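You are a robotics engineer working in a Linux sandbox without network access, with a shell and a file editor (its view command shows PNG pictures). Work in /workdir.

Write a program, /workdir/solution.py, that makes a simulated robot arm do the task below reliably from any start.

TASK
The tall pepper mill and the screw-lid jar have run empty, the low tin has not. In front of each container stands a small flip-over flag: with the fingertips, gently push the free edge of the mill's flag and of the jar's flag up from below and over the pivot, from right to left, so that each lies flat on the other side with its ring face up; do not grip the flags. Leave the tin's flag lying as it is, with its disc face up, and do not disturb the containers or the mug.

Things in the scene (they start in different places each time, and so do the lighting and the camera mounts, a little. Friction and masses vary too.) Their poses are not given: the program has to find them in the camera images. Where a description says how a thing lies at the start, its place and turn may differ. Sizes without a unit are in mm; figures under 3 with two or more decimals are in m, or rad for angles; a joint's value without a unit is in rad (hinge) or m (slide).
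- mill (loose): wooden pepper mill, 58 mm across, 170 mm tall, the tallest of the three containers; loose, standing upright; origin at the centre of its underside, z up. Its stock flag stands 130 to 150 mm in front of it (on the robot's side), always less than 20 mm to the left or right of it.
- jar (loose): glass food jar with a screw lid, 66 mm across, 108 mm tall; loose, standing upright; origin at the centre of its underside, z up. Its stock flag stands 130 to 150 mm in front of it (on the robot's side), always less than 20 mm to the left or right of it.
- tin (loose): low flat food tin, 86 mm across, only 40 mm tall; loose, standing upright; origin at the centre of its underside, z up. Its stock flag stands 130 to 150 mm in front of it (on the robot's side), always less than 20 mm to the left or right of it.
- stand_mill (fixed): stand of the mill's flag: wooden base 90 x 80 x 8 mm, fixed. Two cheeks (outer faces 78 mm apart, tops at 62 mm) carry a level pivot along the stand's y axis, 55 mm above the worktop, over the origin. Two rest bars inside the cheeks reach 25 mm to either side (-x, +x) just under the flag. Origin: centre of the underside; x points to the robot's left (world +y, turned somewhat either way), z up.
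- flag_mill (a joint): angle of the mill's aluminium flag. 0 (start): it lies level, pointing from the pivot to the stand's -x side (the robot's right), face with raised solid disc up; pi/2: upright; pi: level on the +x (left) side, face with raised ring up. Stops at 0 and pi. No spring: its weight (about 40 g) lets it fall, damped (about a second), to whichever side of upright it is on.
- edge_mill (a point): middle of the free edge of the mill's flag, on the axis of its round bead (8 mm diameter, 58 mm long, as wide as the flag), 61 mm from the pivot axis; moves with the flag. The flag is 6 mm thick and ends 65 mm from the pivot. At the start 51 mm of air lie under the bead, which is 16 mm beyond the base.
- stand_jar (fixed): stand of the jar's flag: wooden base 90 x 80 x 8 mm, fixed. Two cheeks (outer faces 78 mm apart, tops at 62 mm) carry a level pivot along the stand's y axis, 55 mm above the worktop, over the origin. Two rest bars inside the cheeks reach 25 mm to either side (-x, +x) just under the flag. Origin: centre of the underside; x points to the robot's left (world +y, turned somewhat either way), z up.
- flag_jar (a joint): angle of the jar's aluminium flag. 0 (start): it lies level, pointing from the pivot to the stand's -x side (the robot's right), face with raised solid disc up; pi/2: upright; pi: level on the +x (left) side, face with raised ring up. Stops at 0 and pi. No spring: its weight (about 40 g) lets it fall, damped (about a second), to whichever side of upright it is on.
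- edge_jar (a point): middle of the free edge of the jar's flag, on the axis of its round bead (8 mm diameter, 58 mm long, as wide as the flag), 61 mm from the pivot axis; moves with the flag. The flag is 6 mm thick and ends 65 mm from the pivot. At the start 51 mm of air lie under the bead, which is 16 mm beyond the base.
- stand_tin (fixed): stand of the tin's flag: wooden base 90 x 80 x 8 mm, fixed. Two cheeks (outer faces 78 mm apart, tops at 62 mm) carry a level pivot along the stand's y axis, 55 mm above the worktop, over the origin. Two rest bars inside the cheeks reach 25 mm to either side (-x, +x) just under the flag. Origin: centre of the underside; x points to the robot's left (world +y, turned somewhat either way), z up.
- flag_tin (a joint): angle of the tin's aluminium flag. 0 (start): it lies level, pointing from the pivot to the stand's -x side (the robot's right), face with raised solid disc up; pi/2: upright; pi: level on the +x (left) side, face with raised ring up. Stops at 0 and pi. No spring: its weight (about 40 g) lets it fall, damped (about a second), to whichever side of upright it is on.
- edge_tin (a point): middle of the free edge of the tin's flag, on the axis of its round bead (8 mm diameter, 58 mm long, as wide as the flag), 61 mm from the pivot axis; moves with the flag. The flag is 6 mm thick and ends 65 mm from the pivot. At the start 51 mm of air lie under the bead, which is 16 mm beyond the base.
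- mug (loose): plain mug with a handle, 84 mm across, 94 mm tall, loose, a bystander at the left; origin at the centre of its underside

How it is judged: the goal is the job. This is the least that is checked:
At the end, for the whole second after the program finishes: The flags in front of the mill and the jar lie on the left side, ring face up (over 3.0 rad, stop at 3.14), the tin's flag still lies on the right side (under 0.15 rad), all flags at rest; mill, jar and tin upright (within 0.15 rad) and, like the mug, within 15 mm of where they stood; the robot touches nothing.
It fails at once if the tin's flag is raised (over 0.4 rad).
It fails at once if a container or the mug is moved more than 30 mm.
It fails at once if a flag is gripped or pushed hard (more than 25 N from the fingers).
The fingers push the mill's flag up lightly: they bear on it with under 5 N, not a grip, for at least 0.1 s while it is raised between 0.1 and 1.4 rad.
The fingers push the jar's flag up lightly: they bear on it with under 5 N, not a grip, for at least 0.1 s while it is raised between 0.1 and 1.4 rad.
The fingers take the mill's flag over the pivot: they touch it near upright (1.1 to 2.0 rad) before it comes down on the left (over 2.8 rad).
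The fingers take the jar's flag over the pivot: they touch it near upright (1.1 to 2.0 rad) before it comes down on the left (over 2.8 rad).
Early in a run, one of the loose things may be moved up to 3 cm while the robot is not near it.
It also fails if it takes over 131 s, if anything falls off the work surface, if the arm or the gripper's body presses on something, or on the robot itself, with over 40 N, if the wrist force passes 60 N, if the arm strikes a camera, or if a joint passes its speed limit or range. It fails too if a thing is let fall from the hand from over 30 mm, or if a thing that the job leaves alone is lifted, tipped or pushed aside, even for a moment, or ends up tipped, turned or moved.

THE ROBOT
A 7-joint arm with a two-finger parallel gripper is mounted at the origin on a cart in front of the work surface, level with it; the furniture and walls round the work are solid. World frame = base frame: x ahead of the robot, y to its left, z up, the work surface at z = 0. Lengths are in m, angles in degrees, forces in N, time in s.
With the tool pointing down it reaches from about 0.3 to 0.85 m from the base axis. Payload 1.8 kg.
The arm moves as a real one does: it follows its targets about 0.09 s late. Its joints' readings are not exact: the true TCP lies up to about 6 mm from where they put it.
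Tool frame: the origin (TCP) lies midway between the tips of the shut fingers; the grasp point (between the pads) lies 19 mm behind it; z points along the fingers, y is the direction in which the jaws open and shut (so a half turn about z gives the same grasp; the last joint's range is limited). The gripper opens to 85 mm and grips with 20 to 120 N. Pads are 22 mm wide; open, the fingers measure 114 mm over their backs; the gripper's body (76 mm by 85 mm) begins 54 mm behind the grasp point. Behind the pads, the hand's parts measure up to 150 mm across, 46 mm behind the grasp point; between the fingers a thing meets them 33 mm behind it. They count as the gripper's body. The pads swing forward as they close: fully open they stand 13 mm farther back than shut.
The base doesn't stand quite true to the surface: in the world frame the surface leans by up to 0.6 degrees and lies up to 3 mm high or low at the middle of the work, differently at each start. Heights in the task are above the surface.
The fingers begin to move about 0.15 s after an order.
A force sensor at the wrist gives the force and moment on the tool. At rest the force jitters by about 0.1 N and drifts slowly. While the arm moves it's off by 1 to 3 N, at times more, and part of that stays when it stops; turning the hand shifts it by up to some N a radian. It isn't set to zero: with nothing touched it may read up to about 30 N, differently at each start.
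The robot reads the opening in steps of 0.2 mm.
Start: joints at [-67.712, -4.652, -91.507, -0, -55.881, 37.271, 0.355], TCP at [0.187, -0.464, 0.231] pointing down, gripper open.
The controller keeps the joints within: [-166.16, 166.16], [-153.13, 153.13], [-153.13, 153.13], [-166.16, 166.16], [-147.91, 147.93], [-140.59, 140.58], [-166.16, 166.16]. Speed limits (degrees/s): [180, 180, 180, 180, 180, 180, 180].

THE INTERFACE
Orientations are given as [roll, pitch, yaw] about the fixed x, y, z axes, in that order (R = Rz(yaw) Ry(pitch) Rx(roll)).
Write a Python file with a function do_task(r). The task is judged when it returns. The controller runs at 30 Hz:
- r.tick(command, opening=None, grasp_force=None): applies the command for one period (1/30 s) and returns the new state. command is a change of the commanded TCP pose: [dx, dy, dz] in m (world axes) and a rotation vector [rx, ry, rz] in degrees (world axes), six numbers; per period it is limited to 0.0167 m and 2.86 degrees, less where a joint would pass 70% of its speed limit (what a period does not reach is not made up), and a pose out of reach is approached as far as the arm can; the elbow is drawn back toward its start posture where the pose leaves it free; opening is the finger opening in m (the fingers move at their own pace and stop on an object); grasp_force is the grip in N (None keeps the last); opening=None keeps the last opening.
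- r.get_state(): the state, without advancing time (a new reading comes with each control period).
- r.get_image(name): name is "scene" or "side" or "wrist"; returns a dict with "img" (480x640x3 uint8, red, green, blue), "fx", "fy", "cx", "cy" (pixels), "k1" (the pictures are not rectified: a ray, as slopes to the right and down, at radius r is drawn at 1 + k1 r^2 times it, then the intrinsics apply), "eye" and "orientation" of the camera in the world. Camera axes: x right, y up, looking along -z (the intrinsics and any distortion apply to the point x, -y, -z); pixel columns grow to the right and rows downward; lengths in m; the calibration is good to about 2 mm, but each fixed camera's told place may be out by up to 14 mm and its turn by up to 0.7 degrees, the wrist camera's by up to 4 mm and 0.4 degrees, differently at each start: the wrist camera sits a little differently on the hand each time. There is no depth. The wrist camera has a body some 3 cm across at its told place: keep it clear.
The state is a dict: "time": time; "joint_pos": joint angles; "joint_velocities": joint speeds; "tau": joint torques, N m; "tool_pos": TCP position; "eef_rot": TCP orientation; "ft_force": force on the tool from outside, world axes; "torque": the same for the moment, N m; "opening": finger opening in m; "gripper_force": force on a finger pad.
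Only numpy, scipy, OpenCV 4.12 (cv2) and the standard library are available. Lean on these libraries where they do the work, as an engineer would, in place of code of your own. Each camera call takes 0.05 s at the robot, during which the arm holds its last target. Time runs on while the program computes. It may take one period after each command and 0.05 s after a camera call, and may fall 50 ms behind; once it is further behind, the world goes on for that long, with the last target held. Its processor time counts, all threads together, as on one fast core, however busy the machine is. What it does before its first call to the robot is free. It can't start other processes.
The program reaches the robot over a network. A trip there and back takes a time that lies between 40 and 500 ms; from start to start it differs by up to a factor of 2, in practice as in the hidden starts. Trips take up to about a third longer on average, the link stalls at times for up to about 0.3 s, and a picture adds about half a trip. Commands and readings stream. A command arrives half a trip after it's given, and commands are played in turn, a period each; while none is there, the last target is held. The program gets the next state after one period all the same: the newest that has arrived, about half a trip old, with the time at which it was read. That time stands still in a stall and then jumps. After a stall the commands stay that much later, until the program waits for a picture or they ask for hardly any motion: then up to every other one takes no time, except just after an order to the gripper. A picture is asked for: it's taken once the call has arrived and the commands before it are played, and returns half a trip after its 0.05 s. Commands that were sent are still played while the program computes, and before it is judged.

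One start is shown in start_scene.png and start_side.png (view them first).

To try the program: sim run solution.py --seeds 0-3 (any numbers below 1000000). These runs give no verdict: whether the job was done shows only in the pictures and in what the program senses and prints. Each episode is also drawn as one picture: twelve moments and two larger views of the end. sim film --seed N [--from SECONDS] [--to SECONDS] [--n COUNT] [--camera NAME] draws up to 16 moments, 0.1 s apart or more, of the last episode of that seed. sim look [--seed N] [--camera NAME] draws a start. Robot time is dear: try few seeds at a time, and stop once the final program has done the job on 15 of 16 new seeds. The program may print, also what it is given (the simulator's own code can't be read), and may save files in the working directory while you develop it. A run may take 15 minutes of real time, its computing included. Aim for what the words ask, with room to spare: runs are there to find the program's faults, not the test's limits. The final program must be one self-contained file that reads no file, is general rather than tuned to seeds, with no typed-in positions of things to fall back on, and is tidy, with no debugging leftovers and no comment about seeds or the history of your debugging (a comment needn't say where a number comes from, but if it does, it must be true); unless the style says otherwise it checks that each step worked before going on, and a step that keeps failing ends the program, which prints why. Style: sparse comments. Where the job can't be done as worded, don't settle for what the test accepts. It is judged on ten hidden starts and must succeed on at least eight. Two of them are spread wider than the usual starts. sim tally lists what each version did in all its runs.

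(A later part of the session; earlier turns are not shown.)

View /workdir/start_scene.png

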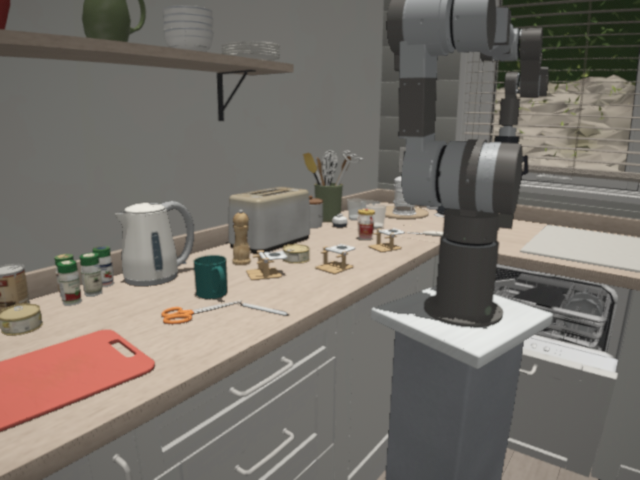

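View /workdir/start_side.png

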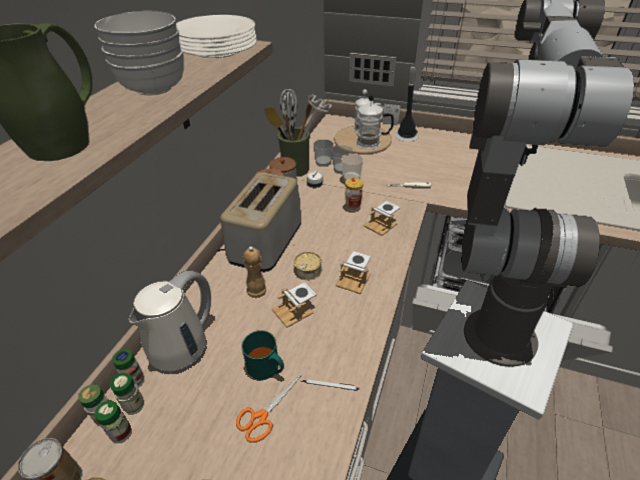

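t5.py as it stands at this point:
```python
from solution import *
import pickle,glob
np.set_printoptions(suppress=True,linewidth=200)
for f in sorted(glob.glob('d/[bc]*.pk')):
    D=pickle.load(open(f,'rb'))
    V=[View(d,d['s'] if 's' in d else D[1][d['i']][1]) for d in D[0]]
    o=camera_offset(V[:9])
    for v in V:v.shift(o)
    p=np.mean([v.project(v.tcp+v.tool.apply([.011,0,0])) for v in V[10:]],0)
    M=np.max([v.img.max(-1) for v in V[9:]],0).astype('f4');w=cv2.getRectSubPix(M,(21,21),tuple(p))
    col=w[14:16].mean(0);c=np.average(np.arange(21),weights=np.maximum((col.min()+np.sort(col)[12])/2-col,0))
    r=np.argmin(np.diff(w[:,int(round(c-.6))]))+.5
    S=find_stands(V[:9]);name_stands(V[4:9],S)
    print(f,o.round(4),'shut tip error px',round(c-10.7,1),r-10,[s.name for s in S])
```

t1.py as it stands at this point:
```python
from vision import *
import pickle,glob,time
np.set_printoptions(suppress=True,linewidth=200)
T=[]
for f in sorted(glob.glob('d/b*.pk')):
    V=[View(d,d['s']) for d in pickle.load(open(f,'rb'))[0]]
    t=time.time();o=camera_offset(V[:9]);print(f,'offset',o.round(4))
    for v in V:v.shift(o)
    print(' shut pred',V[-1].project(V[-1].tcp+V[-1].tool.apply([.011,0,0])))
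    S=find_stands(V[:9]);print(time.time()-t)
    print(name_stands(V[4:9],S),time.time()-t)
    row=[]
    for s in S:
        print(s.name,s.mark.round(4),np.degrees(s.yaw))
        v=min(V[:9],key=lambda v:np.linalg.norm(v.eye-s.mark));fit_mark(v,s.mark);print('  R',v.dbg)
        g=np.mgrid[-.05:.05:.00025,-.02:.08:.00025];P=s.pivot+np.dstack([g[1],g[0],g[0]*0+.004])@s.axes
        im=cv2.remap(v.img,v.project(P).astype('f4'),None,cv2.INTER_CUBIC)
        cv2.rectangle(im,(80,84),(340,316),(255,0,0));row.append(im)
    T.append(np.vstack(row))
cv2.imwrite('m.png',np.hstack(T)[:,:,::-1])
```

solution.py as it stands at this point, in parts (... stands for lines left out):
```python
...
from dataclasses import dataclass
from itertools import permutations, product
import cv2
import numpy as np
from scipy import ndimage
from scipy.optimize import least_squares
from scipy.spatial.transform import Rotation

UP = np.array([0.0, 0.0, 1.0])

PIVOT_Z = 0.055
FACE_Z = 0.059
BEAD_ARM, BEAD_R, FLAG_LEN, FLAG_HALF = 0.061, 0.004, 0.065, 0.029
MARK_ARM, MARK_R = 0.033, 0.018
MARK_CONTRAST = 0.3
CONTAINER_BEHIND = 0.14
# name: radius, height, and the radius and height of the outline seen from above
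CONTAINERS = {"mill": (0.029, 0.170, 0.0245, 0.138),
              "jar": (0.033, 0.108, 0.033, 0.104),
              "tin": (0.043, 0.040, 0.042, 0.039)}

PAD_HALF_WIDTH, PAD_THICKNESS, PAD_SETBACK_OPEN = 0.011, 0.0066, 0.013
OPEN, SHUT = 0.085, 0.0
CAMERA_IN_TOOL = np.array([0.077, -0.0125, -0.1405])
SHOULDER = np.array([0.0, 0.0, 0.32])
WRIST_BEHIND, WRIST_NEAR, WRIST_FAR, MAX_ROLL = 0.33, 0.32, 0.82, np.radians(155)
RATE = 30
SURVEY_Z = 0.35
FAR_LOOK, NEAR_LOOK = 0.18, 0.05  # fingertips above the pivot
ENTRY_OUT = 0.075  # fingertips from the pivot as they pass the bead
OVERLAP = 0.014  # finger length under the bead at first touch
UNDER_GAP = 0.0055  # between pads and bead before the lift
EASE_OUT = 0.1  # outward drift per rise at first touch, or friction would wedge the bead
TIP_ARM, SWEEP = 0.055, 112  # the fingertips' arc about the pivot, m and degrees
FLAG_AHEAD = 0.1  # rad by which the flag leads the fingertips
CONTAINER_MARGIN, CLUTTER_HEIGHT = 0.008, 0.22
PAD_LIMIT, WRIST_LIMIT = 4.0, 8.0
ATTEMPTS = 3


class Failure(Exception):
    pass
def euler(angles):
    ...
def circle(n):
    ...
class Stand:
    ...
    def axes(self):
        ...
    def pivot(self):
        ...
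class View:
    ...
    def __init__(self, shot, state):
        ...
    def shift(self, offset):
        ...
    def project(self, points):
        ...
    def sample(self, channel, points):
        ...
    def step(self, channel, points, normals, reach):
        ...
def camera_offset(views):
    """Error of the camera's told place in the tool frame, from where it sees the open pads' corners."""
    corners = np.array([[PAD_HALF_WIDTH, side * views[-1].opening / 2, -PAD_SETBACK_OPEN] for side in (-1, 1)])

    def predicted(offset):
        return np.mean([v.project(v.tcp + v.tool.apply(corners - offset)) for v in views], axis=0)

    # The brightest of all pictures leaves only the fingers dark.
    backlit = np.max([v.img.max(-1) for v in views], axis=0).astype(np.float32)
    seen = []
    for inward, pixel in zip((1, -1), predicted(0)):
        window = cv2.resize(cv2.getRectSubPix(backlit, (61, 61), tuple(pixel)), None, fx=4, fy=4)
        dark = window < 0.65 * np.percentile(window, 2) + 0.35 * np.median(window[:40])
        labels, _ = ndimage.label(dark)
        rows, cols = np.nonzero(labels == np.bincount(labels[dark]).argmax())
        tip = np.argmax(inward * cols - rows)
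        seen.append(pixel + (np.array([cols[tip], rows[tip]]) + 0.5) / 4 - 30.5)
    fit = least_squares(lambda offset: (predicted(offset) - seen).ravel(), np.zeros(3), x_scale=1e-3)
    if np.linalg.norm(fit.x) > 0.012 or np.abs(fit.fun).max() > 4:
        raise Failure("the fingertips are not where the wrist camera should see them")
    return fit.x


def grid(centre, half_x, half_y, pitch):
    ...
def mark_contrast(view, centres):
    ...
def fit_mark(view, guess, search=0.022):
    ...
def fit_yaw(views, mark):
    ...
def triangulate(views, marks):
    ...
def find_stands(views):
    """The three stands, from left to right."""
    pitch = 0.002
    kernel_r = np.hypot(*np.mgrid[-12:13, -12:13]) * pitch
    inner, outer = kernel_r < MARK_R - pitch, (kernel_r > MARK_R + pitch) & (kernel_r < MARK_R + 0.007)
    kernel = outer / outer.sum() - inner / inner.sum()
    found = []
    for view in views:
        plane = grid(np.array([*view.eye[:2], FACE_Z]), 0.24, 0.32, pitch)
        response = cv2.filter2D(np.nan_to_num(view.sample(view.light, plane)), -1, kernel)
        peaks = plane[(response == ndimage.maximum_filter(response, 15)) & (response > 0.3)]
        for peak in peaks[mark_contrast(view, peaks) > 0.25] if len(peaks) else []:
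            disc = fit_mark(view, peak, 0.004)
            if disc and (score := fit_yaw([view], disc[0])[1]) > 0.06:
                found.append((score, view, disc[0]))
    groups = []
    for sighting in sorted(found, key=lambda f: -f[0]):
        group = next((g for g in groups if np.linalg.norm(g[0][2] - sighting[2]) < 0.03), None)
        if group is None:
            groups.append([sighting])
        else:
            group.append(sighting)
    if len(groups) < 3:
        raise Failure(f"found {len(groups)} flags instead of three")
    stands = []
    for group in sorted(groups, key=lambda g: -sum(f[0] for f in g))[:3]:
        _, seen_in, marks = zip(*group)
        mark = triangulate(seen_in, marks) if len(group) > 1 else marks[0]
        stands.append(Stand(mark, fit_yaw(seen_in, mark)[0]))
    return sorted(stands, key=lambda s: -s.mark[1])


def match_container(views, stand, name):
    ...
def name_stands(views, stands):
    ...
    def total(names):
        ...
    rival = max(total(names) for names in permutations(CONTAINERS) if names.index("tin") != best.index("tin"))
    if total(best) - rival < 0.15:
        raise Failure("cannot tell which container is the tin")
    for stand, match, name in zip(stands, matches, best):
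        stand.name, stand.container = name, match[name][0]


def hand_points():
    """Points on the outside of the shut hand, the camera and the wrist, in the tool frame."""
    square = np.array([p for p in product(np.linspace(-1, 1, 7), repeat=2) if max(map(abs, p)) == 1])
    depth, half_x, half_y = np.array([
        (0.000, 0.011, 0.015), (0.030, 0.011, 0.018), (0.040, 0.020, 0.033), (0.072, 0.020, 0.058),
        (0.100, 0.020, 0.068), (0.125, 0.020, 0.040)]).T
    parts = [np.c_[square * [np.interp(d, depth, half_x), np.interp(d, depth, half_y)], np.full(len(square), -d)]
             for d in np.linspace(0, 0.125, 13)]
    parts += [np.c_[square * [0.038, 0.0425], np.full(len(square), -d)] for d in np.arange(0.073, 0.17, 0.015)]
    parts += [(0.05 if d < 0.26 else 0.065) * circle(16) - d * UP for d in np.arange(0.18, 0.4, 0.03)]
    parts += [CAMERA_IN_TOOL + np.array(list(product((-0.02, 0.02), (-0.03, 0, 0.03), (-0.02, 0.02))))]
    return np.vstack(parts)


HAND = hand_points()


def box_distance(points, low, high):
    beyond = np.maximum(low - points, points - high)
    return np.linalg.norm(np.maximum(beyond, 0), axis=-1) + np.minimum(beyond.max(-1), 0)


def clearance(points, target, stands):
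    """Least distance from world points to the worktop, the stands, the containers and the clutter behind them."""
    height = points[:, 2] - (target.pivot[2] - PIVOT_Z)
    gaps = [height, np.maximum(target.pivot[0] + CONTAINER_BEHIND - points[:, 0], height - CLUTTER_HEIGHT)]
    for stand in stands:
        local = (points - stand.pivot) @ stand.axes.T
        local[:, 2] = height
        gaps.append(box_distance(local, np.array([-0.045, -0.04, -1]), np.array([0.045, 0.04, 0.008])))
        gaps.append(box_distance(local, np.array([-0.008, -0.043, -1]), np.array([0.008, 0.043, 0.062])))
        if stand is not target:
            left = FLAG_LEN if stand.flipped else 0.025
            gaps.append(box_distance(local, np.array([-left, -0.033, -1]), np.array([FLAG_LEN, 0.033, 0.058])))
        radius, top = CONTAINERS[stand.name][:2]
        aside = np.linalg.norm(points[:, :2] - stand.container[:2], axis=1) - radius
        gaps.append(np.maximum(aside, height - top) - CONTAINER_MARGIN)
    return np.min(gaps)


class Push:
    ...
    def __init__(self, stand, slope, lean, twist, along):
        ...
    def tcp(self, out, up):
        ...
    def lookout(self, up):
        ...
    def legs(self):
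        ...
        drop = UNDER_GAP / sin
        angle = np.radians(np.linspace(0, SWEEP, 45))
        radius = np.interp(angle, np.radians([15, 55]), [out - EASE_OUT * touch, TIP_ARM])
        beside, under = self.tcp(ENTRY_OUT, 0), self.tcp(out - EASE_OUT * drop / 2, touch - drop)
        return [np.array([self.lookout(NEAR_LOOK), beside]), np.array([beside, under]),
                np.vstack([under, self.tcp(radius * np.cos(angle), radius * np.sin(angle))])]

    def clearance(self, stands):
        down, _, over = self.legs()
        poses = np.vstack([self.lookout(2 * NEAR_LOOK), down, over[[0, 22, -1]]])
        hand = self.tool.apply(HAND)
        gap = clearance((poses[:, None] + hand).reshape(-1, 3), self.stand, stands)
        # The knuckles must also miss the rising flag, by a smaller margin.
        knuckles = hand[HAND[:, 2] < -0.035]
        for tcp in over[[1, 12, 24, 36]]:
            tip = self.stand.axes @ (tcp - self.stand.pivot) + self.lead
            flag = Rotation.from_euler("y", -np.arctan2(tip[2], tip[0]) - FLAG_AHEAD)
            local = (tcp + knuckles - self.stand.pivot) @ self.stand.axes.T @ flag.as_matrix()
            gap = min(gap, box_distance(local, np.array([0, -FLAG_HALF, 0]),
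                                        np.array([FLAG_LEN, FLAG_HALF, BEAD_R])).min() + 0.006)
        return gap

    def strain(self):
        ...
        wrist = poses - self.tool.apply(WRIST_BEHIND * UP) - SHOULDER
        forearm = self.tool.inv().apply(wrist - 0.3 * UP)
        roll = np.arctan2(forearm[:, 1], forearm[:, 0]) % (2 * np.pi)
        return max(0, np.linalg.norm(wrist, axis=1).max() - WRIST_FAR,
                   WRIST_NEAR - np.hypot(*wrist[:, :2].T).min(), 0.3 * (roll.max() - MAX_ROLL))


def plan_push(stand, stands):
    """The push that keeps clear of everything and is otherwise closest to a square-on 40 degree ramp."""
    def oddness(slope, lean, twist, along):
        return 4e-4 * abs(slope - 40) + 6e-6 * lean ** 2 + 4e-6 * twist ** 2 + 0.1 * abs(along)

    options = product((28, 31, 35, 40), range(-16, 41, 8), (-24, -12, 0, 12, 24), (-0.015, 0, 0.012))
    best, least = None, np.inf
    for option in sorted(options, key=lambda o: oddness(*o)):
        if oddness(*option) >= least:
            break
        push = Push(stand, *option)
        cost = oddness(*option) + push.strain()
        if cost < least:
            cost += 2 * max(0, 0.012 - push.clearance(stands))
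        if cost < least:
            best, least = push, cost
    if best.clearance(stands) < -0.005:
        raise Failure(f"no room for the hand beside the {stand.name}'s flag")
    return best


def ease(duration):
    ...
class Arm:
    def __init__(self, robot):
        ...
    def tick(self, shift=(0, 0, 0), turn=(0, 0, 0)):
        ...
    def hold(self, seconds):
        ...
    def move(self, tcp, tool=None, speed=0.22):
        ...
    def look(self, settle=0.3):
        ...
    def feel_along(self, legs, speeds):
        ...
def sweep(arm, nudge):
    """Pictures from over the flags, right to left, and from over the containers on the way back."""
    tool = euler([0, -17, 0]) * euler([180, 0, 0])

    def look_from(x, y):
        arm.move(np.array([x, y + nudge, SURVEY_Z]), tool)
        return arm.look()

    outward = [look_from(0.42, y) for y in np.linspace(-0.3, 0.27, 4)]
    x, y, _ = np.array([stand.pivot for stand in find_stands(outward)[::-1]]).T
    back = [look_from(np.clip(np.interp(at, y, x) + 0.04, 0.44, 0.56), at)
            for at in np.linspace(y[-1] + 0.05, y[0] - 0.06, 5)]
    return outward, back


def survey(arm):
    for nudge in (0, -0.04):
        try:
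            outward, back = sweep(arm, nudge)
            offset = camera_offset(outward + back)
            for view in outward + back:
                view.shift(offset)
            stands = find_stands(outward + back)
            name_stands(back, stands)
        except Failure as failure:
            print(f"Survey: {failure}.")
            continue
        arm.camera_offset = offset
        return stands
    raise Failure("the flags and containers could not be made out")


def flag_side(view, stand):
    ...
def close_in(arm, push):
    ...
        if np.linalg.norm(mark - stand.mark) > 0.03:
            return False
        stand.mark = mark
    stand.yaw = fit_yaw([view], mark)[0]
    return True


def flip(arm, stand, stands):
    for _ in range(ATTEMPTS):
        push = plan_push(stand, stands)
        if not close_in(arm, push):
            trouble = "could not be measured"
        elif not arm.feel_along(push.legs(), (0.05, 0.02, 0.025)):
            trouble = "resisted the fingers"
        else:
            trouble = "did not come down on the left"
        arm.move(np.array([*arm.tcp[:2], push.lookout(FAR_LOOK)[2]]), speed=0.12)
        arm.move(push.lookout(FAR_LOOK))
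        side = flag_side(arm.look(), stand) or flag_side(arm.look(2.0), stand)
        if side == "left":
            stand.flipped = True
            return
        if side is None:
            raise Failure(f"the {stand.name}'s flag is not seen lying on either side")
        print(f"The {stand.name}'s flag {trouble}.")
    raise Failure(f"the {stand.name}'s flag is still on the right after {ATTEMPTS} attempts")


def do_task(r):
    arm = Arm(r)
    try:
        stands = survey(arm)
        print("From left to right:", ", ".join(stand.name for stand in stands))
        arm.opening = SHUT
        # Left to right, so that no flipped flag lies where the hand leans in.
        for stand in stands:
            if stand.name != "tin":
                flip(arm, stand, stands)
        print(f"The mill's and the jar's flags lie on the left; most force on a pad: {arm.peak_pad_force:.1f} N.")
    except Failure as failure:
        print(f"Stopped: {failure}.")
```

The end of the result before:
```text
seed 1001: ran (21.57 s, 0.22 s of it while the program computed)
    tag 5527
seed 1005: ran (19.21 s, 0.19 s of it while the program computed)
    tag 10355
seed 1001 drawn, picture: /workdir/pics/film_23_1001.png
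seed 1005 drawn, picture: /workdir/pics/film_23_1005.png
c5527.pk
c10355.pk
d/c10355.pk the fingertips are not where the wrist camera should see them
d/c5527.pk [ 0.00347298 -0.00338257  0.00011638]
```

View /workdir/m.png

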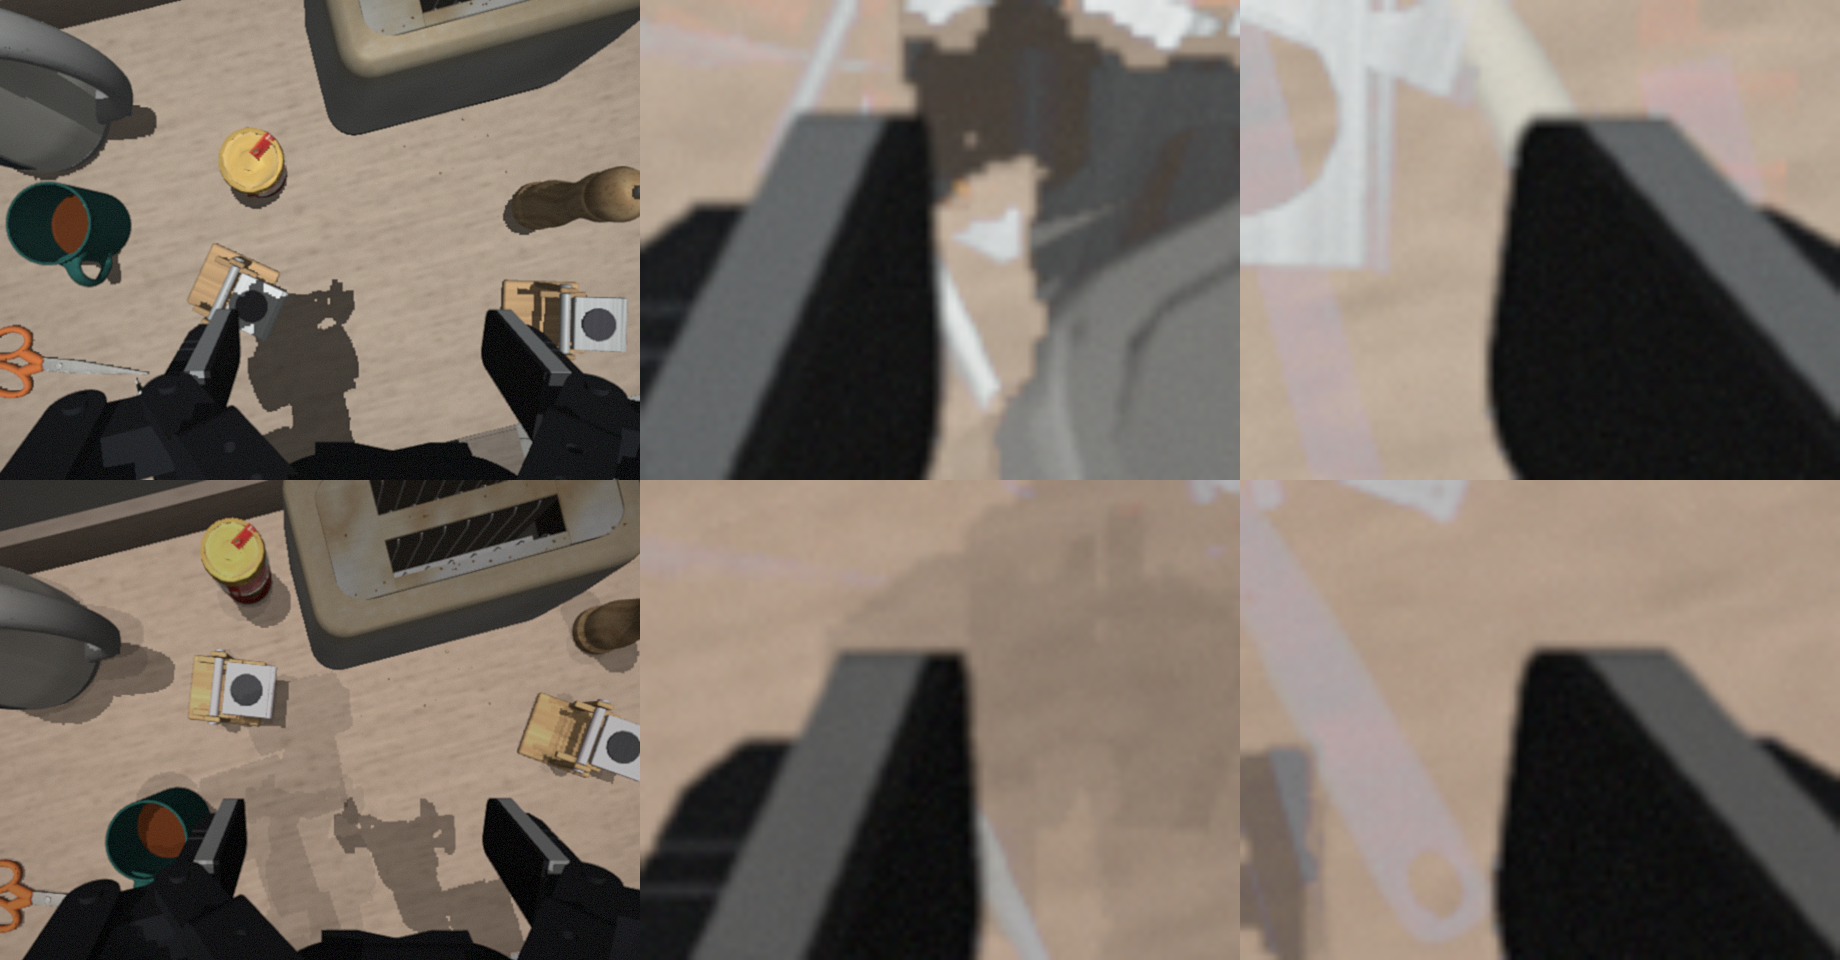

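```bash
cd /workdir; python3 - <<'E'
s=open('solution.py').read()
def rep(a,b):
    global s
    assert s.count(a)==1,a
    s=s.replace(a,b)
a=s.index("    # The brightest of all");b=s.index("    fit = least_squares(lambda offset")
s=s[:a]+'''    # In the brightest of all pictures the black pads are darker than any shadow.
    backlit = np.log(np.max([v.img.max(-1) for v in views], axis=0).astype(np.float32) + 20)
    shifts = np.mgrid[-20:20:0.25, -20:20:0.25].reshape(2, -1).T
    seen = []
    for inward, pixel in zip((1, -1), predicted(0)):
        outline = np.array([[-k, 0] for k in range(2, 7)] + [[0.11 * k, k] for k in range(3, 22, 4)]) * [inward, 1]
        normals = np.repeat([[0, -1.2], [1.2 * inward, 0]], 5, axis=0)
        outside, inside = (cv2.remap(backlit, np.float32(pixel + shifts[:, None] + outline + side * normals),
                                     None, cv2.INTER_LINEAR) for side in (1, -1))
        seen.append(pixel + shifts[np.argmax((outside - 2 * inside).sum(1))])
'''+s[b:]
rep('''def hand_points():''','''class Clutter:
    """Other things on the worktop: wherever no picture shows its colour. All are taken to be tall."""
    PITCH = 0.004

    def __init__(self, views, stands):
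        middle = np.mean([stand.pivot for stand in stands], axis=0) - PIVOT_Z * UP
        cells = grid(middle, 0.4, 0.8, self.PITCH)
        self.corner = cells[0, 0, :2]
        warmth = np.array([view.sample(cv2.blur(view.warmth, (5, 5)), cells) for view in views])
        worktop = np.nanmedian(warmth[:, np.abs(cells - middle)[..., 0] < 0.1])
        free = (warmth > worktop - CLUTTER_CONTRAST).any(0) | (cells[..., 0] < middle[0])
        for stand in stands:
            free |= np.linalg.norm(cells[..., :2] - stand.mark[:2], axis=-1) < 0.06
        # Opening drops thin things such as cutlery.
        blocked = ndimage.binary_opening(~free, np.ones((8, 8)))
        self.gap = self.PITCH * (ndimage.distance_transform_edt(~blocked) - ndimage.distance_transform_edt(blocked))

    def distance(self, points):
        return ndimage.map_coordinates(self.gap, (points[:, :2] - self.corner).T / self.PITCH, order=1, mode="nearest")


def hand_points():''')
rep("CONTAINER_MARGIN, CLUTTER_HEIGHT = 0.008, 0.22","CONTAINER_MARGIN, CLUTTER_MARGIN, CLUTTER_HEIGHT = 0.008, 0.012, 0.22")
rep("MARK_CONTRAST = 0.3\n","MARK_CONTRAST, CLUTTER_CONTRAST = 0.3, 0.12\n")
open('solution.py','w').write(s)
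E
cat > t6.py <<'E'
from solution import *
import pickle,glob,time
np.set_printoptions(suppress=True,linewidth=200)
T=[]
for f in sorted(glob.glob('d/[bc]*.pk')):
    D=pickle.load(open(f,'rb'))
    V=[View(d,d['s'] if 's' in d else D[1][d['i']][1]) for d in D[0]][:9]
    o=camera_offset(V);print(f,o.round(4))
    for v in V:v.shift(o)
    S=find_stands(V);name_stands(V[4:9],S);C=Clutter(V,S)
    g=grid(np.array([.55,0,0]),.3,.64,.002)[::-1,::-1]
    im=np.nan_to_num(np.nanmedian([np.dstack([v.sample(v.img[...,c].astype('f4'),g) for c in (2,1,0)]) for v in V[4:]],0)).astype('u1')
    m=(C.distance(g.reshape(-1,3))<0).reshape(g.shape[:2]);im[m]=im[m]//2+np.uint8([0,0,120]);T.append(im)
T+=[T[0]*0]*(-len(T)%3)
cv2.imwrite('m.png',np.vstack([np.hstack(T[i:i+3]) for i in range(0,len(T),3)]))
E
python3 -W ignore t6.py
```

View /workdir/m.png

```text
d/b3828.pk [ 0.0046 -0.0003  0.001 ]
d/b516.pk [ 0.0043  0.0017 -0.0005]
d/b7474.pk [ 0.0021 -0.001   0.0008]
d/b9142.pk [ 0.0033 -0.0012  0.0024]
d/c10355.pk [-0.0006 -0.0016  0.0011]
d/c1516.pk [ 0.0046 -0.0009 -0.0022]
d/c3163.pk [ 0.0019 -0.001   0.001 ]
d/c4329.pk [ 0.0043 -0.0019 -0.0005]
d/c5244.pk [ 0.0055 -0.002  -0.0017]
d/c5527.pk [ 0.0041 -0.0032 -0.0011]
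d/c7849.pk [ 0.0017 -0.0009 -0.0041]
d/c8813.pk [-0.0001 -0.0003  0.0017]
```

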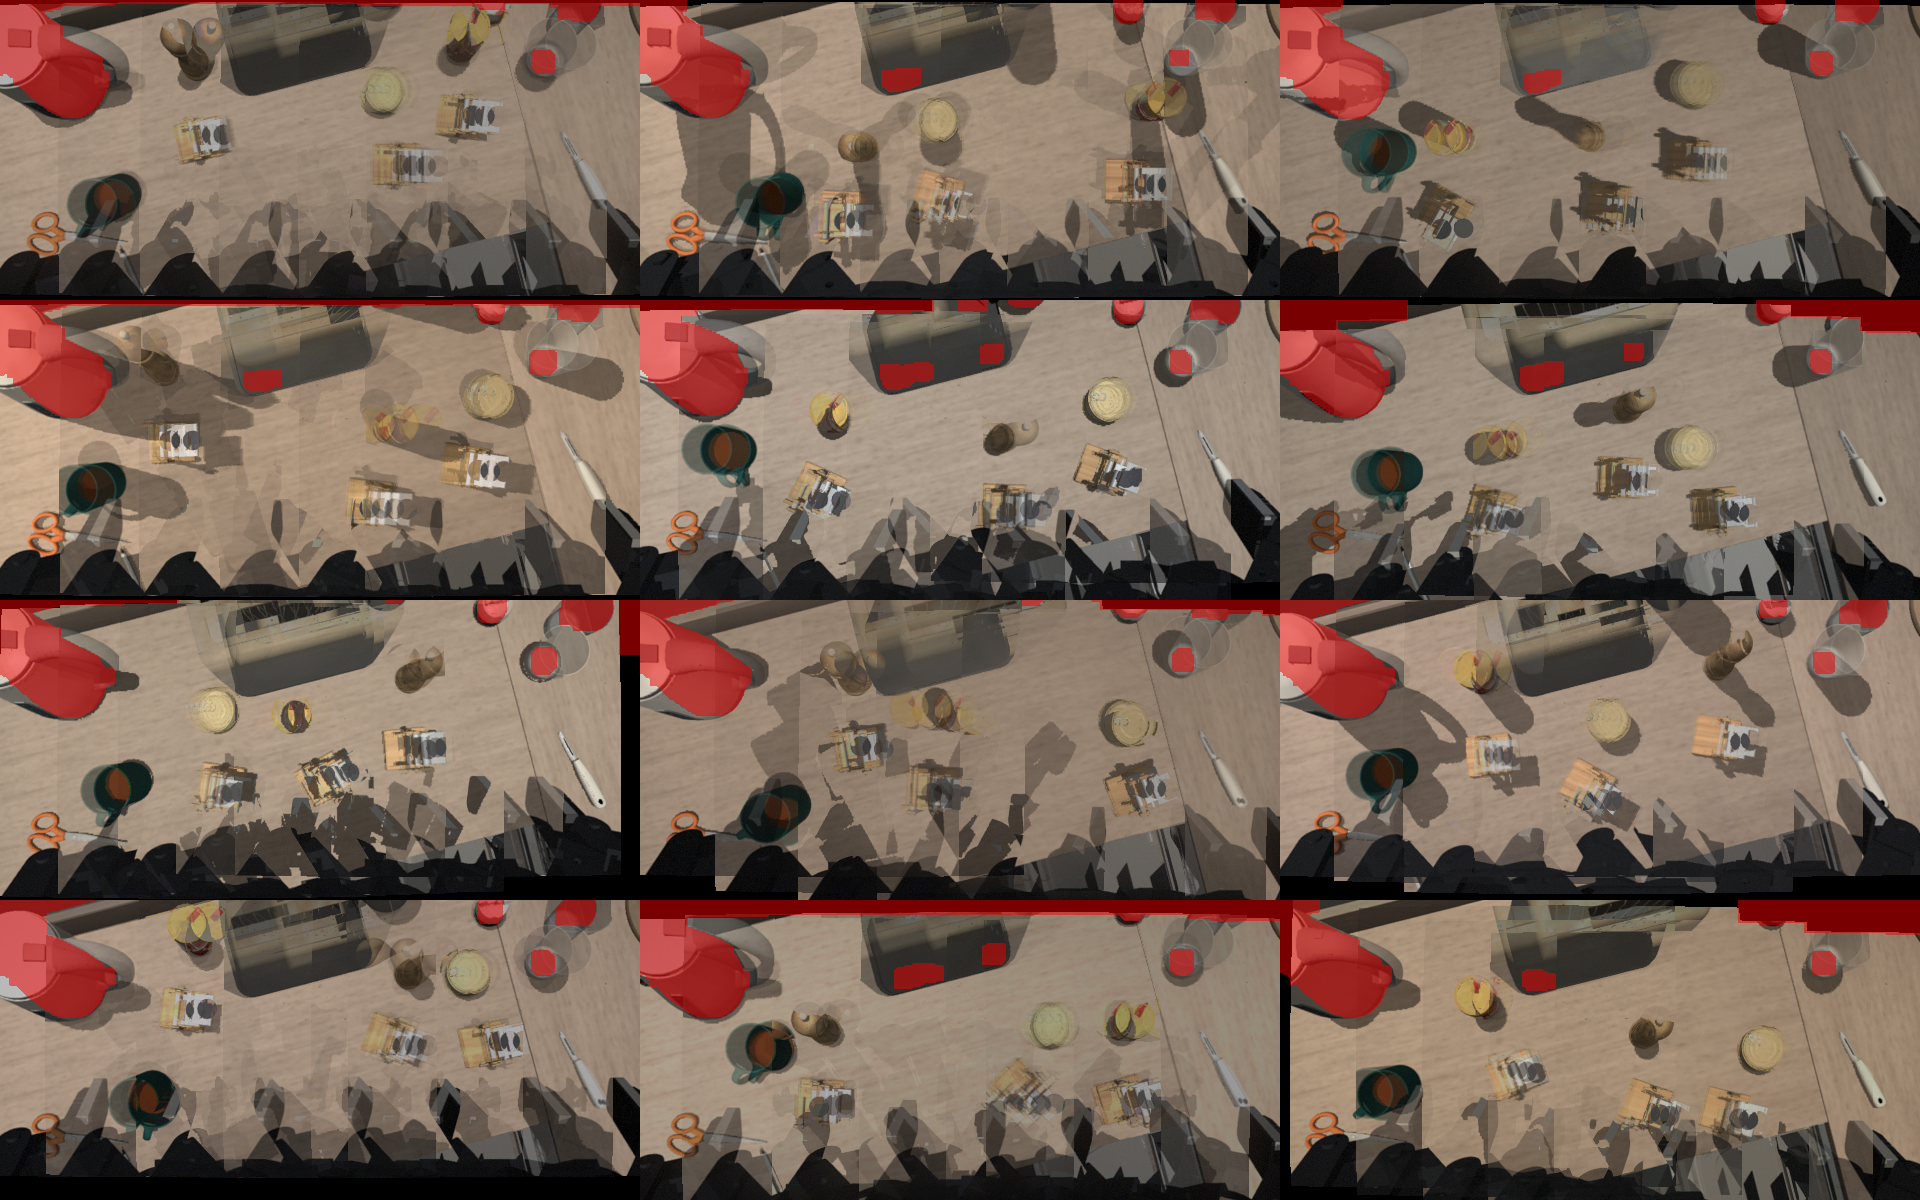

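```bash
cd /workdir; python3 - <<'E'
s=open('solution.py').read()
def rep(a,b):
    global s
    assert s.count(a)==1,a
    s=s.replace(a,b)
a=s.index("class Clutter:");b=s.index("    def distance(self")
s=s[:a]+'''class Clutter:
    """Other things behind the flags: wherever many pictures show something greyer than the worktop."""
    PITCH = 0.004

    def __init__(self, views, stands):
        middle = np.mean([stand.pivot for stand in stands], axis=0) - PIVOT_Z * UP
        cells = grid(middle, 0.4, 0.8, self.PITCH)
        self.corner = cells[0, 0, :2]
        warmth = np.array([view.sample(cv2.blur(view.warmth[:FINGER_ROW], (5, 5)), cells) for view in views])
        worktop = np.nanmedian(warmth[:, np.abs(cells - middle)[..., 0] < 0.1])
        grey, seen = (warmth < worktop - CLUTTER_CONTRAST).sum(0), np.isfinite(warmth).sum(0)
        blocked = (grey > 0.4 * seen) & (cells[..., 0] > middle[0])
        for stand in stands:
            blocked &= np.linalg.norm(cells[..., :2] - stand.mark[:2], axis=-1) > 0.07
        # Opening drops thin things such as cutlery.
        blocked = ndimage.binary_opening(blocked, np.ones((8, 8)))
        self.gap = self.PITCH * (ndimage.distance_transform_edt(~blocked) - ndimage.distance_transform_edt(blocked))

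'''+s[b:]
rep("RATE = 30\n","FINGER_ROW = 300  # the open fingers show below this row of a wrist picture\nRATE = 30\n")
rep("        seen.append(pixel + shifts[np.argmax((outside - 2 * inside).sum(1))])\n","""        # Blur pulls the best match about a pixel into the pad.
        seen.append(pixel + shifts[np.argmax((outside - 2 * inside).sum(1))] + [inward, -1])
""")
rep("def clearance(points, target, stands):","def clearance(points, target, stands, clutter):")
rep("    gaps = [height, np.maximum(target.pivot[0] + CONTAINER_BEHIND - points[:, 0], height - CLUTTER_HEIGHT)]\n",
"""    behind = np.minimum(clutter.distance(points) - CLUTTER_MARGIN, target.pivot[0] + CONTAINER_BEHIND - points[:, 0])
    gaps = [height, np.maximum(behind, height - CLUTTER_HEIGHT)]
""")
rep("def clearance(self, stands):","def clearance(self, stands, clutter):")
rep("self.stand, stands)\n","self.stand, stands, clutter)\n")
rep("def plan_push(stand, stands):","def plan_push(stand, stands, clutter):")
rep("push.clearance(stands)","push.clearance(stands, clutter)");rep("best.clearance(stands)","best.clearance(stands, clutter)")
rep("        return stands\n    raise","        return stands, Clutter(outward + back, stands)\n    raise")
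rep("def flip(arm, stand, stands):","def flip(arm, stand, stands, clutter):");rep("plan_push(stand, stands)\n","plan_push(stand, stands, clutter)\n")
rep("stands = survey(arm)","stands, clutter = survey(arm)");rep("flip(arm, stand, stands)\n","flip(arm, stand, stands, clutter)\n")
open('solution.py','w').write(s)
t=open('t6.py').read()
t=t.replace("    g=grid(","""    for s in S:
        try:
            u=plan_push(s,S,C);print('   ',s.name,s.pivot[:2].round(2),round(np.degrees(s.yaw)),'slope',round(np.degrees(u.slope)),'axis',u.tool.apply(-UP).round(2),u.along,'clear',round(u.clearance(S,C),4),round(u.strain(),3))
        except Failure as e:print(e)
    g=grid(""")
open('t6.py','w').write(t)
E
python3 -W ignore t6.py; sed -i 's/^    o=camera/    if len(V)<11: continue\n    o=camera/' t5.py; python3 t5.py
```

View /workdir/m.png

```text
d/b3828.pk [ 0.0049 -0.0004 -0.0002]
    mill [0.57 0.24] 12 slope 40 axis [-0.14 -0.66  0.74] 0 clear 0.0158 0
    tin [ 0.52 -0.15] 1 slope 40 axis [-0.13 -0.64  0.76] 0 clear 0.0121 0
    jar [ 0.61 -0.28] -7 slope 40 axis [-0.22 -0.61  0.76] 0 clear 0.0174 0
d/b516.pk [ 0.0045  0.0017 -0.0016]
    mill [0.43 0.23] -2 slope 40 axis [-0.03 -0.64  0.77] 0 clear 0.0133 0
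    tin [0.46 0.04] -16 slope 40 axis [-0.17 -0.62  0.77] 0 clear 0.019 0
    jar [ 0.49 -0.33] 0 slope 40 axis [-0.14 -0.64  0.76] 0 clear 0.0174 0
d/b7474.pk [ 0.0023 -0.0011 -0.0003]
    jar [0.43 0.3 ] -29 slope 40 axis [-0.19 -0.62  0.76] 0 clear 0.0147 0
    mill [ 0.44 -0.02] -6 slope 40 axis [-0.07 -0.64  0.77] 0 clear 0.0154 0
    tin [ 0.53 -0.18] -3 slope 40 axis [-0.03 -0.64  0.77] 0 clear 0.019 0
d/b9142.pk [ 0.0035 -0.0013  0.0014]
    mill [0.56 0.29] 3 slope 40 axis [ 0.03 -0.64  0.77] 0 clear 0.0128 0
    jar [ 0.45 -0.1 ] -6 slope 40 axis [-0.06 -0.64  0.77] 0 clear 0.0162 0
    tin [ 0.52 -0.29] -8 slope 40 axis [-0.1  -0.64  0.77] 0 clear 0.019 0
d/c10355.pk [-0.0004 -0.0017 -0.    ]
    jar [0.47 0.28] -24 slope 40 axis [-0.26 -0.59  0.77] 0 clear 0.019 0
    mill [ 0.44 -0.09] -2 slope 40 axis [-0.02 -0.64  0.77] 0 clear 0.0151 0
    tin [ 0.51 -0.28] -20 slope 40 axis [-0.23 -0.6   0.77] 0 clear 0.019 0
d/c1516.pk [ 0.0049 -0.001  -0.0034]
    jar [0.43 0.22] -16 slope 40 axis [-0.18 -0.62  0.77] 0 clear 0.019 0
    mill [ 0.49 -0.04] -2 slope 40 axis [-0.43 -0.57  0.7 ] -0.015 clear 0.0143 0
    tin [ 0.43 -0.23] 6 slope 40 axis [ 0.06 -0.64  0.77] 0 clear 0.019 0
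d/c3163.pk [ 0.0021 -0.0011 -0.0001]
    tin [0.48 0.19] -8 slope 40 axis [-0.1  -0.64  0.77] 0 clear 0.0146 0
    jar [ 0.49 -0.01] 31 slope 28 axis [ 0.12 -0.47  0.87] 0 clear 0.0127 0
    mill [ 0.55 -0.17] 6 slope 40 axis [ 0.06 -0.64  0.77] 0 clear 0.019 0
d/c4329.pk [ 0.0045 -0.002  -0.0017]
    mill [0.55 0.2 ] 8 slope 28 axis [-0.34 -0.48  0.81] -0.015 clear -0.0017 0
    jar [0.48 0.05] -4 slope 40 axis [-0.04 -0.64  0.77] 0 clear 0.019 0
    tin [ 0.47 -0.34] 20 slope 35 axis [-0.07 -0.61  0.79] 0 clear 0.0174 0
d/c5244.pk [ 0.0058 -0.0021 -0.0029]
    jar [0.54 0.22] 6 slope 40 axis [ 0.07 -0.64  0.77] 0 clear 0.019 0
    tin [0.48 0.02] -28 slope 40 axis [-0.3  -0.57  0.77] 0 clear 0.019 0
    mill [ 0.57 -0.23] -10 slope 40 axis [-0.11 -0.63  0.77] 0 clear 0.019 0
d/c5527.pk [ 0.0043 -0.0033 -0.0022]
    jar [0.63 0.27] -6 slope 40 axis [-0.47 -0.54  0.7 ] -0.015 clear 0.0143 0
    mill [ 0.57 -0.14] -20 slope 40 axis [-0.22 -0.6   0.77] 0 clear 0.0143 0
    tin [ 0.56 -0.33] 13 slope 40 axis [-0.26 -0.66  0.7 ] 0 clear 0.0143 0
d/c7849.pk [ 0.0019 -0.001  -0.0053]
    mill [0.45 0.27] -3 slope 40 axis [-0.03 -0.64  0.77] 0 clear 0.019 0
    tin [ 0.48 -0.12] -46 slope 40 axis [-0.46 -0.45  0.77] 0 clear 0.019 0
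    jar [ 0.45 -0.32] 17 slope 40 axis [-0.08 -0.67  0.74] 0 clear 0.0177 0
d/c8813.pk [ 0.0001 -0.0004  0.0006]
    jar [0.5  0.17] 20 slope 35 axis [-0.07 -0.61  0.79] 0 clear 0.0139 0
    mill [ 0.44 -0.1 ] -20 slope 28 axis [-0.29 -0.39  0.87] 0 clear 0.013 0
    tin [ 0.43 -0.25] -14 slope 40 axis [-0.15 -0.63  0.77] 0 clear 0.019 0
d/b3828.pk [ 0.0049 -0.0004 -0.0002] shut tip error px 3.7 -1.5 ['mill', 'tin', 'jar']
d/b516.pk [ 0.0045  0.0017 -0.0016] shut tip error px 3.2 -1.5 ['mill', 'tin', 'jar']
d/b7474.pk [ 0.0023 -0.0011 -0.0003] shut tip error px 2.8 -1.5 ['jar', 'mill', 'tin']
d/b9142.pk [ 0.0035 -0.0013  0.0014] shut tip error px 2.8 -0.5 ['mill', 'jar', 'tin']
d/c1516.pk [ 0.0049 -0.001  -0.0034] shut tip error px 2.7 -0.5 ['jar', 'mill', 'tin']
d/c3163.pk [ 0.0021 -0.0011 -0.0001] shut tip error px 1.0 -0.5 ['tin', 'jar', 'mill']
d/c4329.pk [ 0.0045 -0.002  -0.0017] shut tip error px 1.9 -0.5 ['mill', 'jar', 'tin']
d/c5244.pk [ 0.0058 -0.0021 -0.0029] shut tip error px 1.7 -0.5 ['jar', 'tin', 'mill']
d/c7849.pk [ 0.0019 -0.001  -0.0053] shut tip error px 1.4 -0.5 ['mill', 'tin', 'jar']
d/c8813.pk [ 0.0001 -0.0004  0.0006] shut tip error px 1.6 -0.5 ['jar', 'mill', 'tin']
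```

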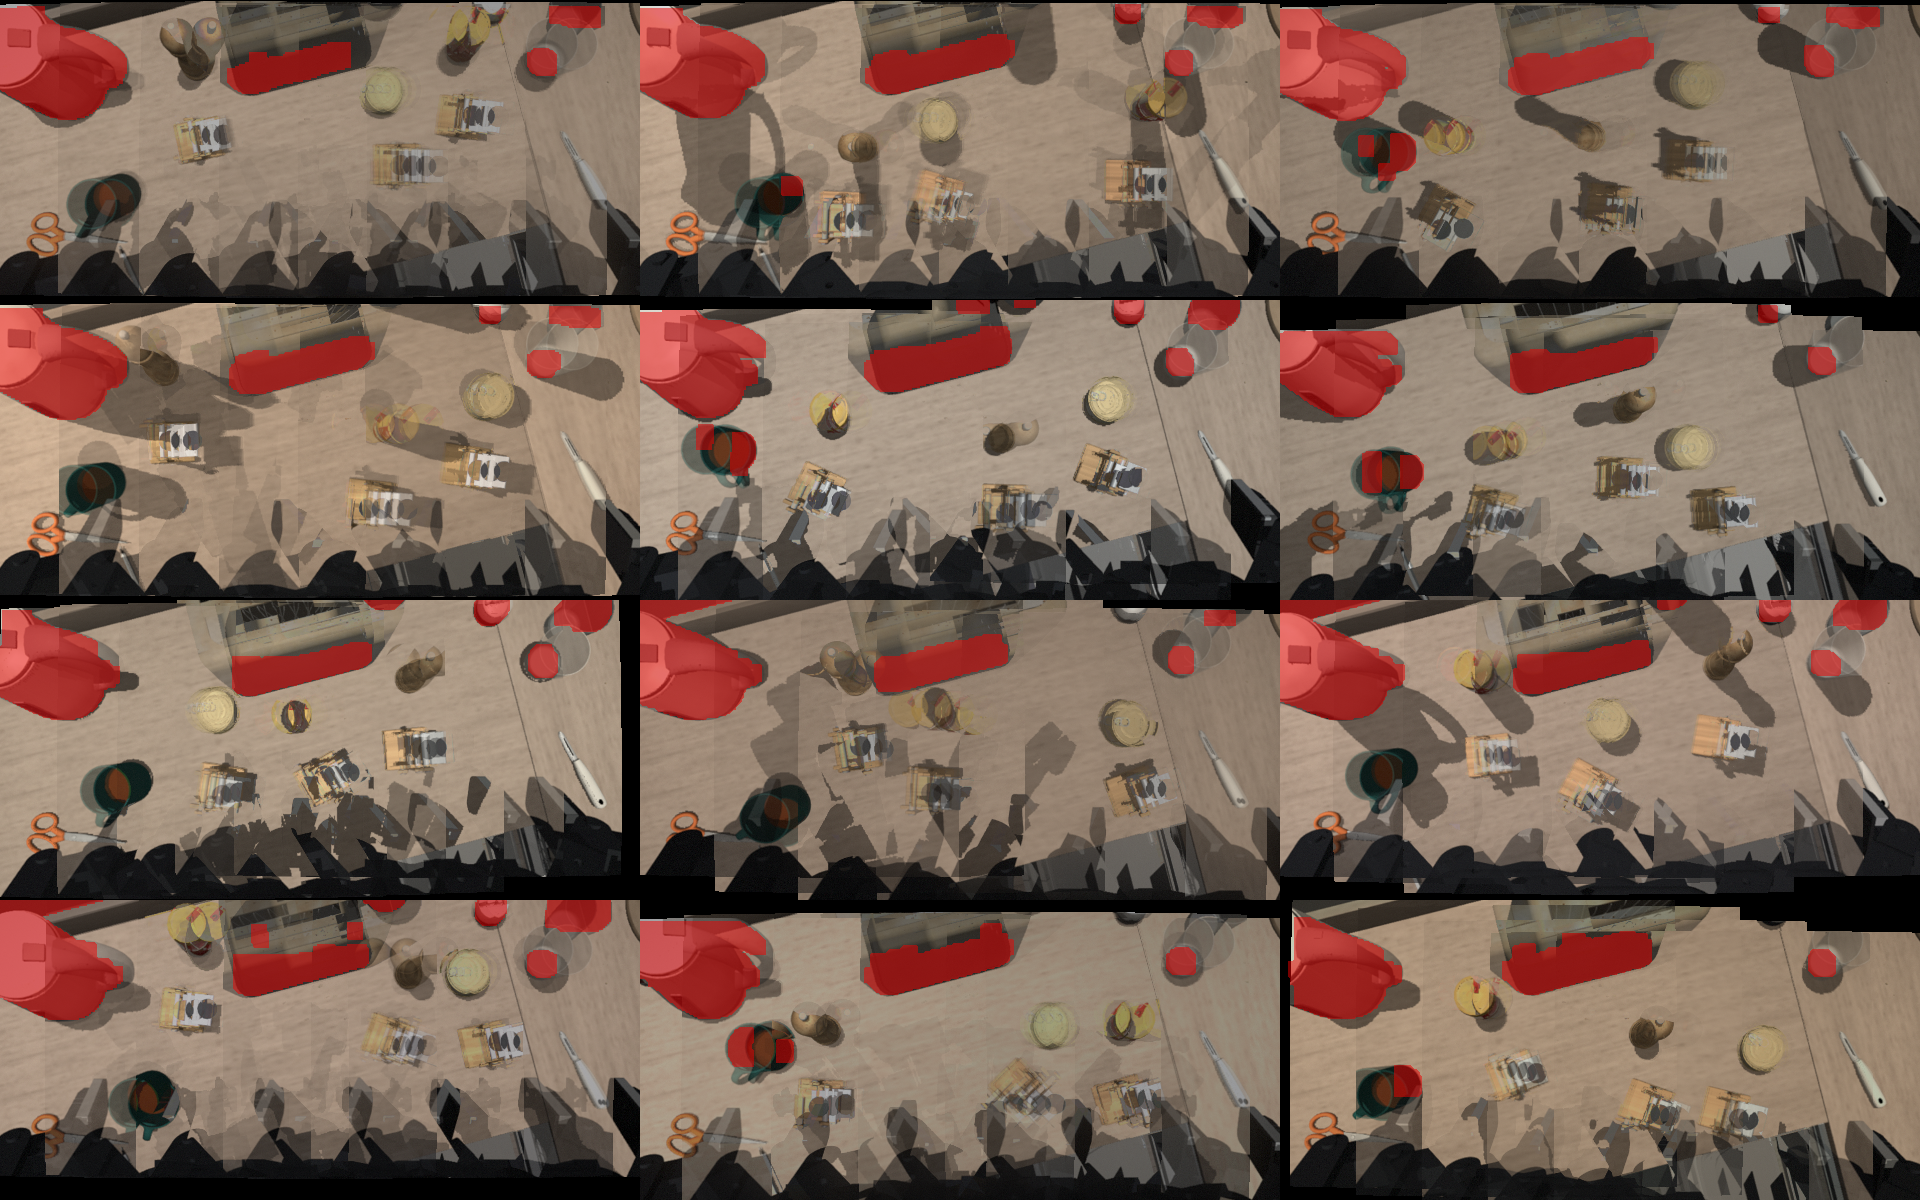

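```bash
cd /workdir; python3 - <<'E'
s=open('solution.py').read()
def rep(a,b):
    global s
    assert s.count(a)==1,a
    s=s.replace(a,b)
rep("axis=-1) > 0.07","axis=-1) > 0.05")
rep("""        # Opening drops thin things such as cutlery.
        blocked = ndimage.binary_opening(blocked, np.ones((8, 8)))
""","""        # Drop thin things such as cutlery, then block what lies behind the rest.
        blocked = np.maximum.accumulate(ndimage.binary_opening(blocked, np.ones((8, 8))), axis=0)
""")
rep("into the pad.","down the pad.");rep("+ [inward, -1])","- [0, 1])")
rep("look_from(0.42, y)","look_from(0.44, y)");rep("0.24, 0.32, pitch","0.26, 0.32, pitch")
open('solution.py','w').write(s)
E
python3 -W ignore t6.py | awk '/clear/{print $(NF-1)} /room/{print}' | sort -n | tr '\n' ' '; cat solution.py tail.py > dbg.py; sim run dbg.py --seeds 1001,1005; sim film --seed 1001 --from 26 --to 40 --n 6 --camera side
```

```text
-0.0017 0.0121 0.0127 0.0128 0.013 0.0133 0.0139 0.0143 0.0143 0.0143 0.0143 0.0147 0.0147 0.0151 0.0154 0.0158 0.0162 0.0174 0.0174 0.0174 0.0177 0.019 0.019 0.019 0.019 0.019 0.019 0.019 0.019 0.019 0.019 0.019 0.019 0.019 0.019 0.019 seed 1001: ran (62.53 s, 1.92 s of it while the program computed)
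  peaks (forces smoothed over 0.04 s; joint_speed as a share of its limit): {'wrist_N': 7.19, 'joint_speed': 0.41}
  printed:
    From left to right: jar, mill, tin
     push 28.7 38.1 True dF 1.31
      pad max 0.33 touch s 2.8 first touch out/up 0.1 8.0
     push 48.3 57.5 True dF 1.2
      pad max 0.3 touch s 3.0 first touch out/up -0.3 8.0
    The mill's and the jar's flags lie on the left; most force on a pad: 0.3 N.
    tag 5527
seed 1005: ran (57.59 s, 1.42 s of it while the program computed)
  peaks (forces smoothed over 0.04 s; joint_speed as a share of its limit): {'wrist_N': 6.31, 'joint_speed': 0.42}
  printed:
    From left to right: jar, mill, tin
     push 25.4 34.6 True dF 1.35
      pad max 0.3 touch s 2.9 first touch out/up 0.1 8.4
     push 43.8 53.1 True dF 1.04
      pad max 0.19 touch s 2.9 first touch out/up -0.4 6.1
    The mill's and the jar's flags lie on the left; most force on a pad: 0.3 N.
    tag 10355
seed 1001 drawn, picture: /workdir/pics/film_25_1001.png
seed 1005 drawn, picture: /workdir/pics/film_25_1005.png
2 run
picture: /workdir/pics/part_15_1001.png
```

View /workdir/pics/part_15_1001.png

```bash
cd /workdir; python3 - <<'E'
import pickle,numpy as np
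np.set_printoptions(suppress=True,linewidth=200)
for t in (5527,10355):
    shots,log,spans=pickle.load(open(f'd/c{t}.pk','rb'))
    F=np.array([s['ft_force'] for c,s in log]);d=np.linalg.norm(F-np.median(F,0),axis=1)
    for k in np.argsort(-d)[:5]:print(t,round(log[k][1]['time'],2),d[k].round(1),log[k][1]['tool_pos'].round(3))
    z=np.array([s['tool_pos'][2] for c,s in log]);print('low',d[z<.2].max())
E
```

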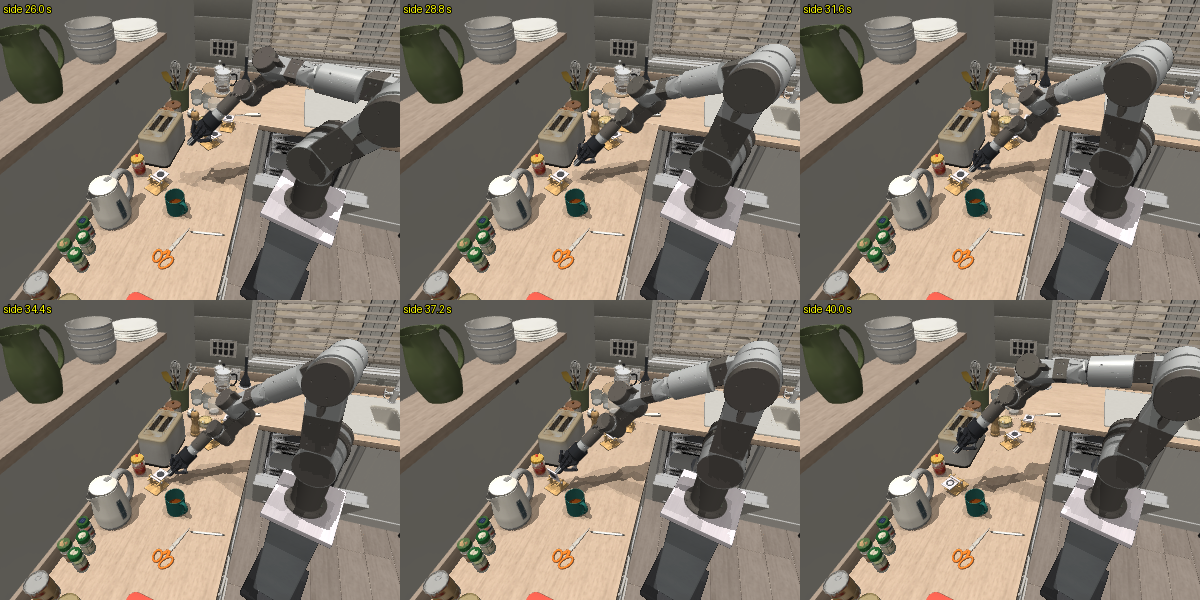

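```text
5527 42.85 9.5 [ 0.509 -0.014  0.227]
5527 42.85 9.5 [ 0.509 -0.014  0.227]
5527 42.85 9.5 [ 0.509 -0.014  0.227]
5527 42.85 9.5 [ 0.509 -0.014  0.227]
5527 42.85 9.5 [ 0.509 -0.014  0.227]
low 2.638693859228498
10355 16.68 8.7 [ 0.531 -0.26   0.351]
10355 16.55 7.2 [ 0.532 -0.261  0.351]
10355 39.33 5.6 [ 0.42  -0.124  0.225]
10355 12.89 4.7 [0.496 0.082 0.351]
10355 16.65 4.6 [ 0.53  -0.259  0.349]
low 1.790053731760552
```

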